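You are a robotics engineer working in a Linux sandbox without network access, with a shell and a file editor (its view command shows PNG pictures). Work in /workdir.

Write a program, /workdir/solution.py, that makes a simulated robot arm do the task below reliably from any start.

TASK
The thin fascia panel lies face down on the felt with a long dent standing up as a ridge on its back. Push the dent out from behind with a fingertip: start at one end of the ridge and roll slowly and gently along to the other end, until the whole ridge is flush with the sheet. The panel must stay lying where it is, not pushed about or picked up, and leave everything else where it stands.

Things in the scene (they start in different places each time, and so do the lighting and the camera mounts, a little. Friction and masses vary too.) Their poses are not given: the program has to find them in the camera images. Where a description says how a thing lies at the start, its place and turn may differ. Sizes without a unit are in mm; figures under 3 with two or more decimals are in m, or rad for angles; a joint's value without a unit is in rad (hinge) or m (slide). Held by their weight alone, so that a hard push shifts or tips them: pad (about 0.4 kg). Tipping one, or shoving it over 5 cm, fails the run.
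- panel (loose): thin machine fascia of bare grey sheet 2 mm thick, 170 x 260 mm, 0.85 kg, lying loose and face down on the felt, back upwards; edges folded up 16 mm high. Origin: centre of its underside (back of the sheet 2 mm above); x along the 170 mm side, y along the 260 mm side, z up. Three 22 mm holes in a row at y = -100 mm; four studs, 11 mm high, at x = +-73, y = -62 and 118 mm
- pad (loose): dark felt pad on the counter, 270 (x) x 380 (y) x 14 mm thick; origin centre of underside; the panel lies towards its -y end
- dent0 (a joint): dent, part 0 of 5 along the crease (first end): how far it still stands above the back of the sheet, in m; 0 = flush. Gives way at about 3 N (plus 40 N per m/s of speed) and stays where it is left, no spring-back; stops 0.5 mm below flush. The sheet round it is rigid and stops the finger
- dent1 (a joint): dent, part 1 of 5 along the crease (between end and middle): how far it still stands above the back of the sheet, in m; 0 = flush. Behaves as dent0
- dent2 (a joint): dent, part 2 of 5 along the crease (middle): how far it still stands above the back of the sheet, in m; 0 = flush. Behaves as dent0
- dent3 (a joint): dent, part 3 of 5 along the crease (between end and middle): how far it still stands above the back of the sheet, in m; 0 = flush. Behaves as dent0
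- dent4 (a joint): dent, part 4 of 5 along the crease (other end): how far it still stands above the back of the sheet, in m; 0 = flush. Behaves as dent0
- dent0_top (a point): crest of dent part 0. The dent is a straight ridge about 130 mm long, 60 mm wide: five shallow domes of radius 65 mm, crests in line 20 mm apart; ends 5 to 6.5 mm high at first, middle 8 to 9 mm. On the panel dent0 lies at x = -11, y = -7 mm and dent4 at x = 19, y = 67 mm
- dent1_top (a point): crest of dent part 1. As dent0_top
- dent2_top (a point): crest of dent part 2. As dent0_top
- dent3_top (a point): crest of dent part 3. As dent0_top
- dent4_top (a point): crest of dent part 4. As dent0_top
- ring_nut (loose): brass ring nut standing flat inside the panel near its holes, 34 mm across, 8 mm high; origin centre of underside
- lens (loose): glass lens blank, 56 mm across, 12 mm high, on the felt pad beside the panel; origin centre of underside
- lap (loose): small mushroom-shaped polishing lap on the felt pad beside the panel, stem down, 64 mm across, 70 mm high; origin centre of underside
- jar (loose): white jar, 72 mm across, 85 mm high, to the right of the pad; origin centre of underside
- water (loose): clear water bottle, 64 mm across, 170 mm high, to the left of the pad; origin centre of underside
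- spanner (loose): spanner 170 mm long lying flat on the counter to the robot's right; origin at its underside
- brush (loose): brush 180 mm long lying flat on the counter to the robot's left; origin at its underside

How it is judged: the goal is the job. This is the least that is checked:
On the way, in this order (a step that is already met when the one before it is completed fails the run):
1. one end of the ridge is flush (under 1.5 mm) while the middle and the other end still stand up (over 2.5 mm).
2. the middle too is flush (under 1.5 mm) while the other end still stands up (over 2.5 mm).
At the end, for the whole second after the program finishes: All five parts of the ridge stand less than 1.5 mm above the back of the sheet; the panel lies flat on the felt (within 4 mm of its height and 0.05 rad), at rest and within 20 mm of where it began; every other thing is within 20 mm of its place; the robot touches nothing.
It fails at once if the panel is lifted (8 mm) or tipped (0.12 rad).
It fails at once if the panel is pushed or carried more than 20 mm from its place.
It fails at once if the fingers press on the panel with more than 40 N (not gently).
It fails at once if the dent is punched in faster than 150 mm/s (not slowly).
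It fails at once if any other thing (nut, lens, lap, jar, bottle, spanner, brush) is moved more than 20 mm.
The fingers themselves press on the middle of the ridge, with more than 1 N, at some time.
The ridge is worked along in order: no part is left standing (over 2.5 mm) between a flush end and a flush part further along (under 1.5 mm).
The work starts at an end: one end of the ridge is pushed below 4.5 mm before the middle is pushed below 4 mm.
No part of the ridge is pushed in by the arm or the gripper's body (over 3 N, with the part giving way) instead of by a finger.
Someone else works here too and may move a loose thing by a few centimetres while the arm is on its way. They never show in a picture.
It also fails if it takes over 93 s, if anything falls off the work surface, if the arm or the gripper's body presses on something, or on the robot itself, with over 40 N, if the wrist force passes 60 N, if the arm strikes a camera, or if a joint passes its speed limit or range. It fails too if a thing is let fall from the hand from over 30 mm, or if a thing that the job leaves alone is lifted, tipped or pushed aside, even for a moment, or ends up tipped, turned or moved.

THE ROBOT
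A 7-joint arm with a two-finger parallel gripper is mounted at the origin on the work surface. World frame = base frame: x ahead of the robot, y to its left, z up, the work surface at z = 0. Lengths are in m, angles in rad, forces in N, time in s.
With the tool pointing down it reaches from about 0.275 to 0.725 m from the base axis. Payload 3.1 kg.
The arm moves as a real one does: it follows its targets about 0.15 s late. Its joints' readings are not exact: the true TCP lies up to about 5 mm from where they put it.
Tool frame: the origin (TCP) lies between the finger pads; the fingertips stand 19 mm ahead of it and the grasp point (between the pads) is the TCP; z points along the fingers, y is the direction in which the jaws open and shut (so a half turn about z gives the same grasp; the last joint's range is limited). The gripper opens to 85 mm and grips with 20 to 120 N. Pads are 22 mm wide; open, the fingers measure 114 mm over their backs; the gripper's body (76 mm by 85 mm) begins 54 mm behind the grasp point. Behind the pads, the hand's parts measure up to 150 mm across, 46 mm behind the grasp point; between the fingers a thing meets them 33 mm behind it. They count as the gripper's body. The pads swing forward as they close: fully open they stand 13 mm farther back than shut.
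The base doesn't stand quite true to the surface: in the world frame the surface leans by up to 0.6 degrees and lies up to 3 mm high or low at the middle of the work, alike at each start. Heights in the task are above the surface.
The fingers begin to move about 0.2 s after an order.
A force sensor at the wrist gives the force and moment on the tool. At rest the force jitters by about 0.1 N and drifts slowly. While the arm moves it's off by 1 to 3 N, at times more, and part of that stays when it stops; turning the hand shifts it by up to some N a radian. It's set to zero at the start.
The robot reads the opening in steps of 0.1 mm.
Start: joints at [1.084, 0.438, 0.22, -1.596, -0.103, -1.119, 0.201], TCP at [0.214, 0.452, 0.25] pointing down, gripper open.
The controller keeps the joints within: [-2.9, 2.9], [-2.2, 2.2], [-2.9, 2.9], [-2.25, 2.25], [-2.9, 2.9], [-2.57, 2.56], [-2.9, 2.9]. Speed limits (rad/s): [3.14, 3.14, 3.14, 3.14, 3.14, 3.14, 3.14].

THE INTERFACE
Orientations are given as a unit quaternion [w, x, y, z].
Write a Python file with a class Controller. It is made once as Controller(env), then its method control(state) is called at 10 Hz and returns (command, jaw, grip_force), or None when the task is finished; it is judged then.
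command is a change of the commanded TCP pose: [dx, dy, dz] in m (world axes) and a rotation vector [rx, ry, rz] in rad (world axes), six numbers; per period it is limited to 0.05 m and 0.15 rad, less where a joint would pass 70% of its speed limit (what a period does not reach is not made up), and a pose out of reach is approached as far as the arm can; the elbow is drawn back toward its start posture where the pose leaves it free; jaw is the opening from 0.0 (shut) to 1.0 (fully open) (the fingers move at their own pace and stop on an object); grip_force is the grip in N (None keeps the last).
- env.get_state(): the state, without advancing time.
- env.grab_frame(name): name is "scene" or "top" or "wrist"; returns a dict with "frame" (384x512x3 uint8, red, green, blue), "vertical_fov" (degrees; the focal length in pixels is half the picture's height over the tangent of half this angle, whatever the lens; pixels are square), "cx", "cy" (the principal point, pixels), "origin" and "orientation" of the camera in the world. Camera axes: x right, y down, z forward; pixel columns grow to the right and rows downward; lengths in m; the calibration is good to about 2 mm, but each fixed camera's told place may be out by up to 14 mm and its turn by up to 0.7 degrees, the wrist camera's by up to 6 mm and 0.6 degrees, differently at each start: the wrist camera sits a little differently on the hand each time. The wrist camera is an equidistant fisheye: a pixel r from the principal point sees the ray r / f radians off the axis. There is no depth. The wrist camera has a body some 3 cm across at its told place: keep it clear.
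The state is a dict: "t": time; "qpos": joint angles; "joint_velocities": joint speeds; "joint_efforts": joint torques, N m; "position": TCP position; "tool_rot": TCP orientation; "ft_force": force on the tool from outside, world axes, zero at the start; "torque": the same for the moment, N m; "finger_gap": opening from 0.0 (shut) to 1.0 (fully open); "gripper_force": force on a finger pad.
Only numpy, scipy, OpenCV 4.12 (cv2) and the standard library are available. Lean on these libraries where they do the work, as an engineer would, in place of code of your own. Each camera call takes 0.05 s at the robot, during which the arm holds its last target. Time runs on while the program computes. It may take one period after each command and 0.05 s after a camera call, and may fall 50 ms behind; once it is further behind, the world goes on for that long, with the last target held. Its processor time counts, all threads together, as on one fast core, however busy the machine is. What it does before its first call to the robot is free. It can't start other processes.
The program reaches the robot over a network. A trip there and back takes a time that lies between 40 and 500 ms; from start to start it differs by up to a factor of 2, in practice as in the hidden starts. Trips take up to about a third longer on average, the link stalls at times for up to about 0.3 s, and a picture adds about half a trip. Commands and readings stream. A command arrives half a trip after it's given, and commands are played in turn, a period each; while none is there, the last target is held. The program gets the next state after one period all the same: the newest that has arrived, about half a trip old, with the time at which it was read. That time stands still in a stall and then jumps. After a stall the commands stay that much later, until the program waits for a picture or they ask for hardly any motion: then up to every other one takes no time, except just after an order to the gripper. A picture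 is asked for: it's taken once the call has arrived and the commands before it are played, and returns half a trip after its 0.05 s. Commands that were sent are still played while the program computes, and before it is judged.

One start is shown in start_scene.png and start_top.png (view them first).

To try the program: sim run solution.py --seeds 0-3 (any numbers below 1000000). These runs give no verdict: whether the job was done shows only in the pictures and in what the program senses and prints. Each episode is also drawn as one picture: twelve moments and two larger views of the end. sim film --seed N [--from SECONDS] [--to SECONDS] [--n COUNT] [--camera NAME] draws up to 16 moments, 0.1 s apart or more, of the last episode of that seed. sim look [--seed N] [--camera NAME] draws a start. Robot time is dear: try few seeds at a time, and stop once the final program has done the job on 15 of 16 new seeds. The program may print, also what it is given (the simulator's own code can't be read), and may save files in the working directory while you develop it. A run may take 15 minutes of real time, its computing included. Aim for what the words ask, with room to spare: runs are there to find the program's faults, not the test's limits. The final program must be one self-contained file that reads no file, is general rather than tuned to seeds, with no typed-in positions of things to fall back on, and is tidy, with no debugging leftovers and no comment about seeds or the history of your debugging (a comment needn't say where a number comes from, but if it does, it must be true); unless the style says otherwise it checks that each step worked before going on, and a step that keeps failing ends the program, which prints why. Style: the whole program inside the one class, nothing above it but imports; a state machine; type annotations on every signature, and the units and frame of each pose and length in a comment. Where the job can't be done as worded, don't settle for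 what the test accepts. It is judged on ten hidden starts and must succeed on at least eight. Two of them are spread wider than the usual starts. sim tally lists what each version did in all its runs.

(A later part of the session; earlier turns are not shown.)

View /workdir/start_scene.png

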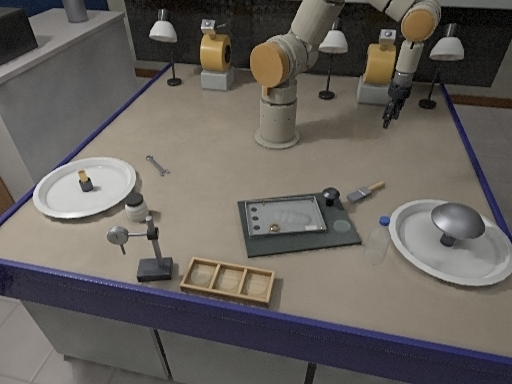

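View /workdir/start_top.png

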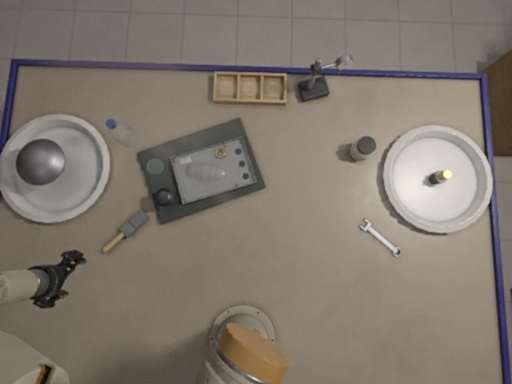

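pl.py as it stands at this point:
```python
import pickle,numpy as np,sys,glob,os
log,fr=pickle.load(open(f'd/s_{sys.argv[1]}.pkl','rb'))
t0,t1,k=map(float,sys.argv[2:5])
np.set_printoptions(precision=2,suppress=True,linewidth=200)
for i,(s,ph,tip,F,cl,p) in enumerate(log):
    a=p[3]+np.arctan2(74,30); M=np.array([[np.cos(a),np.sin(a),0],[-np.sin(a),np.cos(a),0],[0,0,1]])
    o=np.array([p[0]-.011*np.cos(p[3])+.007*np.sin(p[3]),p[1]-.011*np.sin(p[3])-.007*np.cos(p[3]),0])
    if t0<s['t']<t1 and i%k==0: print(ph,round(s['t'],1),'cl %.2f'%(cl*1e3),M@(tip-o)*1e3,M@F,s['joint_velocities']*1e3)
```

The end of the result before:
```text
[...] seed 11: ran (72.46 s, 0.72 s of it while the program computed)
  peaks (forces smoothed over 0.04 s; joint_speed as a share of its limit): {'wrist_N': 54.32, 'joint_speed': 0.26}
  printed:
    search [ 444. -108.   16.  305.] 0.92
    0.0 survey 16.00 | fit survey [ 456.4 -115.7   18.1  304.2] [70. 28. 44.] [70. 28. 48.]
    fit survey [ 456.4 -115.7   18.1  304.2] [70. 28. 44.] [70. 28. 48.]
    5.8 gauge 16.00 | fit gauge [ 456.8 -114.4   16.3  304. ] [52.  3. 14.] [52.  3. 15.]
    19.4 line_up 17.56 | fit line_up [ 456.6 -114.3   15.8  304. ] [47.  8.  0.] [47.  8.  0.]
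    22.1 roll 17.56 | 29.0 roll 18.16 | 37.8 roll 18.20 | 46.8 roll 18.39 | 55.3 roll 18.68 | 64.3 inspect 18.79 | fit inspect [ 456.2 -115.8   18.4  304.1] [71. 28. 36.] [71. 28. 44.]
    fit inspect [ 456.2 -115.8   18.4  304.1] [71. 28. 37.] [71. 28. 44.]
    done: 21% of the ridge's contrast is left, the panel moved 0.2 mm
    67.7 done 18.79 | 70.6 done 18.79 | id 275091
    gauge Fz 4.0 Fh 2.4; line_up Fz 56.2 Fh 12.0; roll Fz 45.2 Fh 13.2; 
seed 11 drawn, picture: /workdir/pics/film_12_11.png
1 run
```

```bash
cd /workdir; cat > pl.py <<'E'
import pickle,numpy as np,sys,glob,os
from scipy.spatial.transform import Rotation as R
log,fr=pickle.load(open(f'd/r_{sys.argv[1]}.pkl','rb'))
t0,t1,k=map(float,sys.argv[2:5])
np.set_printoptions(precision=2,suppress=True,linewidth=200)
for i,(s,ph,tip,F,cl,p,aim) in enumerate(log):
    a=p[3]+np.arctan2(74,30); M=np.array([[np.cos(a),np.sin(a),0],[-np.sin(a),np.cos(a),0],[0,0,1]])
    o=np.array([p[0]-.011*np.cos(p[3])+.007*np.sin(p[3]),p[1]-.011*np.sin(p[3])-.007*np.cos(p[3]),0])
    lean=np.degrees(np.arcsin(R.from_quat(s['tool_rot'],scalar_first=True).apply([1,0,0])[2]))
    if t0<s['t']<t1 and i%k==0: print(ph,round(s['t'],1),'aim %.2f lean %.1f'%(aim[2]*1e3,lean),M@(tip-o)*1e3,M@F)
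E
python3 pl.py 275091 18.8 21 1;python3 pl.py 275091 21 39 2
```

```text
gauge 18.9 aim 17.45 lean -0.9 [-39.85   3.83  18.56] [ 0.05 -0.12  0.06]
gauge 19.0 aim 17.36 lean -1.0 [-39.9    3.83  18.35] [-0.16  0.12  0.32]
gauge 19.1 aim 17.27 lean -1.0 [-40.22   3.98  17.9 ] [-0.04 -0.07  0.2 ]
gauge 19.1 aim 17.18 lean -1.0 [-40.3    4.01  17.72] [ 0.06 -0.01  0.53]
gauge 19.2 aim 17.09 lean -1.0 [-40.29   4.    17.64] [-0.26  0.13  1.97]
gauge 19.4 aim 17.00 lean -1.0 [-40.29   3.98  17.6 ] [-0.31  0.74  4.05]
line_up 19.4 aim 17.28 lean -1.0 [-40.29   3.97  17.56] [-0.68  1.18  6.05]
line_up 19.5 aim 18.10 lean -1.0 [-40.29   3.96  17.54] [-0.53  1.4   7.9 ]
line_up 19.6 aim 19.42 lean -1.0 [-40.28   3.96  17.53] [-0.57  1.44  9.02]
line_up 19.8 aim 21.14 lean -1.0 [-40.29   3.95  17.5 ] [-0.59  2.45 11.52]
line_up 19.9 aim 23.13 lean -1.0 [-40.28   3.94  17.47] [-1.37  2.43 14.18]
line_up 19.9 aim 25.28 lean -0.9 [-40.29   3.9   17.39] [-1.35  5.09 25.89]
line_up 20.0 aim 27.42 lean -0.7 [-40.31   3.84  17.26] [-1.07 11.99 56.19]
line_up 20.2 aim 29.42 lean 0.7 [-40.31   3.93  17.65] [ 0.23  5.69 29.36]
line_up 20.2 aim 31.14 lean 1.8 [-40.36   4.    18.05] [2.07 1.16 8.37]
line_up 20.3 aim 32.45 lean 2.5 [-40.95   4.21  18.43] [ 0.08 -0.39  1.06]
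line_up 20.5 aim 33.28 lean 5.4 [-42.08   4.72  21.37] [-0.22  0.05  0.02]
line_up 20.6 aim 33.56 lean 7.4 [-42.03   4.8   23.62] [ 0.3   0.04 -0.12]
line_up 20.6 aim 33.56 lean 8.5 [-42.07   4.86  24.87] [-0.39 -1.42 -0.02]
line_up 20.8 aim 33.56 lean 10.8 [-42.33   4.93  27.61] [-0.69  0.14 -0.29]
line_up 20.8 aim 33.56 lean 11.4 [-42.39   4.92  28.29] [-0.56  0.04  0.14]
line_up 20.9 aim 33.56 lean 12.3 [-42.51   4.75  29.35] [-0.94 -0.43 -0.38]
line_up 21.1 aim 33.56 lean 13.4 [-42.41   4.24  30.71] [-0.71  0.16  0.08]
line_up 21.3 aim 33.56 lean 13.9 [-38.8    3.51  32.03] [ 0.4  -0.18  0.26]
line_up 21.4 aim 33.56 lean 14.4 [-24.09   1.15  35.68] [-0.16 -0.5   1.25]
line_up 21.6 aim 33.56 lean 14.1 [-10.59   2.14  33.94] [-0.98  0.1  -0.34]
line_up 21.9 aim 33.56 lean 14.1 [ 1.98  1.42 33.52] [-0.81 -0.08  0.27]
line_up 22.1 aim 33.56 lean 14.0 [ 4.95  1.04 33.48] [-0.38  0.38 -0.05]
roll 22.7 aim 32.31 lean 14.0 [ 5.28  0.64 33.57] [-0.62 -0.02  0.27]
roll 22.9 aim 29.81 lean 14.0 [ 5.41  0.95 33.56] [-0.34  0.02 -0.01]
roll 23.1 aim 28.56 lean 14.0 [ 5.41  0.99 33.49] [-0.12 -0.12  0.17]
roll 23.3 aim 28.56 lean 13.8 [ 4.07  1.72 31.35] [-0.53  0.01 -0.19]
roll 23.5 aim 28.56 lean 13.9 [ 4.97  0.65 29.46] [-0.35  0.37 -0.17]
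roll 23.7 aim 28.56 lean 14.0 [ 6.09  1.32 28.82] [-0.08  0.36  0.23]
roll 23.9 aim 28.56 lean 14.1 [ 6.35  1.3  28.85] [-0.78  0.34  0.5 ]
roll 24.1 aim 28.50 lean 14.1 [ 6.05  0.54 28.83] [-0.34  0.3  -0.04]
roll 24.3 aim 28.13 lean 14.1 [ 6.    0.49 28.82] [-0.51  0.   -0.5 ]
roll 24.5 aim 27.40 lean 14.1 [ 5.97  0.5  28.81] [-0.58  0.19 -0.11]
roll 24.7 aim 26.38 lean 14.0 [ 5.42  0.7  28.01] [-0.91  0.33 -0.23]
roll 24.9 aim 25.15 lean 13.2 [ 4.26  0.16 27.5 ] [-0.16 -0.31 -0.44]
roll 25.1 aim 23.81 lean 12.2 [ 5.11  0.89 26.95] [-0.27 -0.53 -0.91]
roll 25.3 aim 22.47 lean 10.6 [ 5.37  1.09 25.88] [-0.92 -0.37 -0.27]
roll 25.5 aim 21.24 lean 9.1 [ 5.44  1.09 24.8 ] [-1.18  0.    1.91]
roll 25.7 aim 20.22 lean 7.2 [ 5.52  1.13 23.48] [-0.37  1.69  3.01]
roll 25.9 aim 19.49 lean 5.2 [ 5.57  1.13 21.96] [-0.05  1.48  2.85]
roll 26.1 aim 19.11 lean 3.9 [ 5.54  1.03 20.98] [-0.03  2.    3.13]
roll 26.3 aim 18.99 lean 2.6 [ 5.53  0.93 20.16] [-0.62  1.61  5.68]
roll 26.5 aim 18.87 lean 1.6 [ 5.36  0.66 19.52] [0.22 2.43 5.97]
roll 26.7 aim 18.75 lean 1.1 [ 4.23 -0.96 19.41] [-0.05  0.03  0.91]
roll 26.9 aim 18.63 lean 0.8 [ 4.72  0.68 19.02] [-2.89 -3.58  5.51]
roll 27.1 aim 18.51 lean 0.6 [ 4.96  1.62 18.71] [-3.09 -3.81  5.82]
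roll 27.3 aim 18.39 lean 0.5 [ 5.01  1.84 18.45] [-2.86 -3.87  5.62]
roll 27.5 aim 18.27 lean 0.3 [ 5.    1.83 18.27] [-2.09 -3.49  7.34]
roll 27.7 aim 18.15 lean 0.1 [ 5.    1.81 18.2 ] [-2.85 -2.76 10.77]
roll 27.9 aim 18.85 lean -0.0 [ 4.99  1.79 18.14] [-3.03 -1.99 14.01]
roll 28.1 aim 20.75 lean -0.2 [ 4.99  1.79 18.1 ] [-3.34 -1.55 16.52]
roll 28.3 aim 23.36 lean -0.3 [ 5.01  1.75 18.01] [-6.25  0.59 27.17]
roll 28.5 aim 25.96 lean 0.9 [ 5.    1.74 18.22] [-5.36  3.35 25.95]
roll 28.7 aim 27.86 lean 3.8 [ 5.11  1.91 19.2 ] [-2.08 -1.27  3.49]
roll 28.9 aim 28.56 lean 6.5 [ 5.98  2.89 20.81] [ 0.12 -0.78 -0.03]
roll 29.1 aim 28.67 lean 10.6 [ 5.83  2.92 23.94] [ 0.05  0.44 -0.98]
roll 29.3 aim 28.93 lean 13.0 [ 5.69  2.48 26.16] [-0.11  0.18 -0.11]
roll 29.5 aim 29.13 lean 13.7 [ 5.5   1.38 27.71] [ 0.12 -0.11  0.13]
roll 29.7 aim 29.16 lean 14.3 [12.62 -0.5  30.21] [ 0.25 -0.25 -0.24]
roll 29.9 aim 29.16 lean 14.3 [19.94 -0.5  30.8 ] [-0.5   0.09  0.23]
roll 30.1 aim 29.16 lean 14.1 [25.12  0.83 29.4 ] [-0.25 -0.01  0.08]
roll 30.3 aim 29.16 lean 14.0 [25.25  0.79 29.23] [-0.9  -0.3  -0.09]
roll 30.5 aim 29.16 lean 14.0 [25.33  0.76 29.2 ] [-0.4  -0.01  0.01]
roll 30.7 aim 28.97 lean 14.0 [25.35  0.79 29.17] [-0.37  0.    0.2 ]
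roll 30.9 aim 28.41 lean 14.0 [25.37  0.81 29.17] [-0.54  0.05  0.32]
roll 31.1 aim 27.52 lean 14.0 [25.28  0.8  29.12] [-0.56  0.31 -0.13]
roll 31.3 aim 26.38 lean 13.6 [25.22  0.89 28.79] [-0.48 -0.2   0.32]
roll 31.5 aim 25.09 lean 12.8 [25.22  1.25 28.07] [-0.46  0.57  0.02]
roll 31.7 aim 23.73 lean 11.5 [25.34  1.09 27.14] [-0.22  0.08  0.3 ]
roll 31.9 aim 22.44 lean 9.8 [25.39  1.06 25.9 ] [-0.16  0.   -0.36]
roll 32.1 aim 21.30 lean 8.1 [25.41  1.05 24.63] [-0.38  0.16  0.58]
roll 32.3 aim 20.41 lean 6.3 [25.44  1.03 23.44] [-1.37  1.03  3.  ]
roll 32.5 aim 19.85 lean 4.5 [25.5   1.04 22.24] [-1.35  1.92  5.68]
roll 32.7 aim 19.65 lean 3.0 [25.51  1.04 21.02] [-1.43  1.3   5.78]
roll 32.9 aim 19.53 lean 1.9 [25.5   0.96 20.25] [-0.26  2.82  5.58]
roll 33.1 aim 19.41 lean 1.3 [24.9  -0.17 20.  ] [-0.59  1.75  3.85]
roll 33.3 aim 19.29 lean 1.0 [24.72 -0.03 19.86] [-1.54 -2.21  4.12]
roll 33.5 aim 19.17 lean 0.8 [24.99  1.16 19.62] [-2.69 -3.54  5.57]
roll 33.7 aim 19.05 lean 0.6 [25.24  2.07 19.45] [-3.34 -3.47  5.51]
roll 33.9 aim 18.93 lean 0.4 [25.23  2.05 19.33] [-2.81 -3.36  5.8 ]
roll 34.0 aim 18.81 lean 0.3 [25.23  2.04 19.28] [-2.85 -3.32  5.64]
roll 34.3 aim 18.69 lean 0.1 [25.23  2.04 19.22] [-3.14 -3.11  5.92]
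roll 34.5 aim 18.57 lean -0.1 [25.22  2.03 19.19] [-3.43 -3.29  5.78]
roll 34.7 aim 18.45 lean -0.2 [25.22  2.02 19.19] [-3.6  -2.9   5.41]
roll 34.7 aim 18.39 lean -0.2 [25.23  2.03 19.19] [-3.41 -2.97  5.22]
roll 35.1 aim 18.27 lean -0.5 [25.22  2.02 18.86] [-3.07 -2.61  5.89]
roll 35.3 aim 18.15 lean -0.6 [25.21  2.02 18.82] [-2.94 -2.98  5.85]
roll 35.5 aim 18.03 lean -0.7 [25.21  2.02 18.67] [-3.18 -3.14  5.54]
roll 35.7 aim 17.91 lean -0.9 [25.2   2.02 18.6 ] [-2.85 -2.7   5.59]
roll 35.9 aim 17.79 lean -1.0 [25.24  2.02 18.41] [-3.24 -1.52  6.49]
roll 36.1 aim 17.67 lean -1.1 [25.24  1.99 18.3 ] [-3.75 -0.88  9.21]
roll 36.3 aim 17.55 lean -1.3 [25.24  1.98 18.26] [-3.75 -0.25 10.8 ]
roll 36.4 aim 17.43 lean -1.4 [25.24  1.97 18.23] [-4.09 -0.22 11.82]
roll 36.7 aim 18.21 lean -1.7 [25.24  1.96 18.18] [-4.22  0.42 13.89]
roll 36.9 aim 20.36 lean -1.8 [25.23  1.96 18.14] [-4.28  0.33 15.06]
roll 37.0 aim 23.29 lean -1.9 [25.23  1.95 18.12] [-4.48  0.97 16.08]
roll 37.3 aim 26.23 lean -2.0 [25.24  1.9  18.02] [-6.07  4.06 24.09]
roll 37.5 aim 28.37 lean 0.1 [25.26  1.88 18.26] [-6.25  5.88 30.67]
roll 37.7 aim 29.16 lean 3.9 [25.31  1.95 19.48] [-2.33 -0.61  2.8 ]
roll 37.9 aim 29.17 lean 7.6 [25.99  2.48 22.  ] [-0.54  0.29  0.54]
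roll 38.1 aim 29.18 lean 11.0 [25.81  2.44 24.63] [-0.7   0.57 -0.6 ]
roll 38.3 aim 29.20 lean 13.2 [25.55  2.05 26.71] [-0.31  0.06 -0.69]
roll 38.5 aim 29.20 lean 13.8 [25.96  1.77 28.17] [-0.2   0.73 -0.41]
roll 38.7 aim 29.20 lean 14.5 [36.4  -1.16 31.85] [-0.99 -1.16  0.09]
roll 38.9 aim 29.20 lean 14.2 [42.4   0.29 30.15] [-0.13  0.18 -0.52]
```

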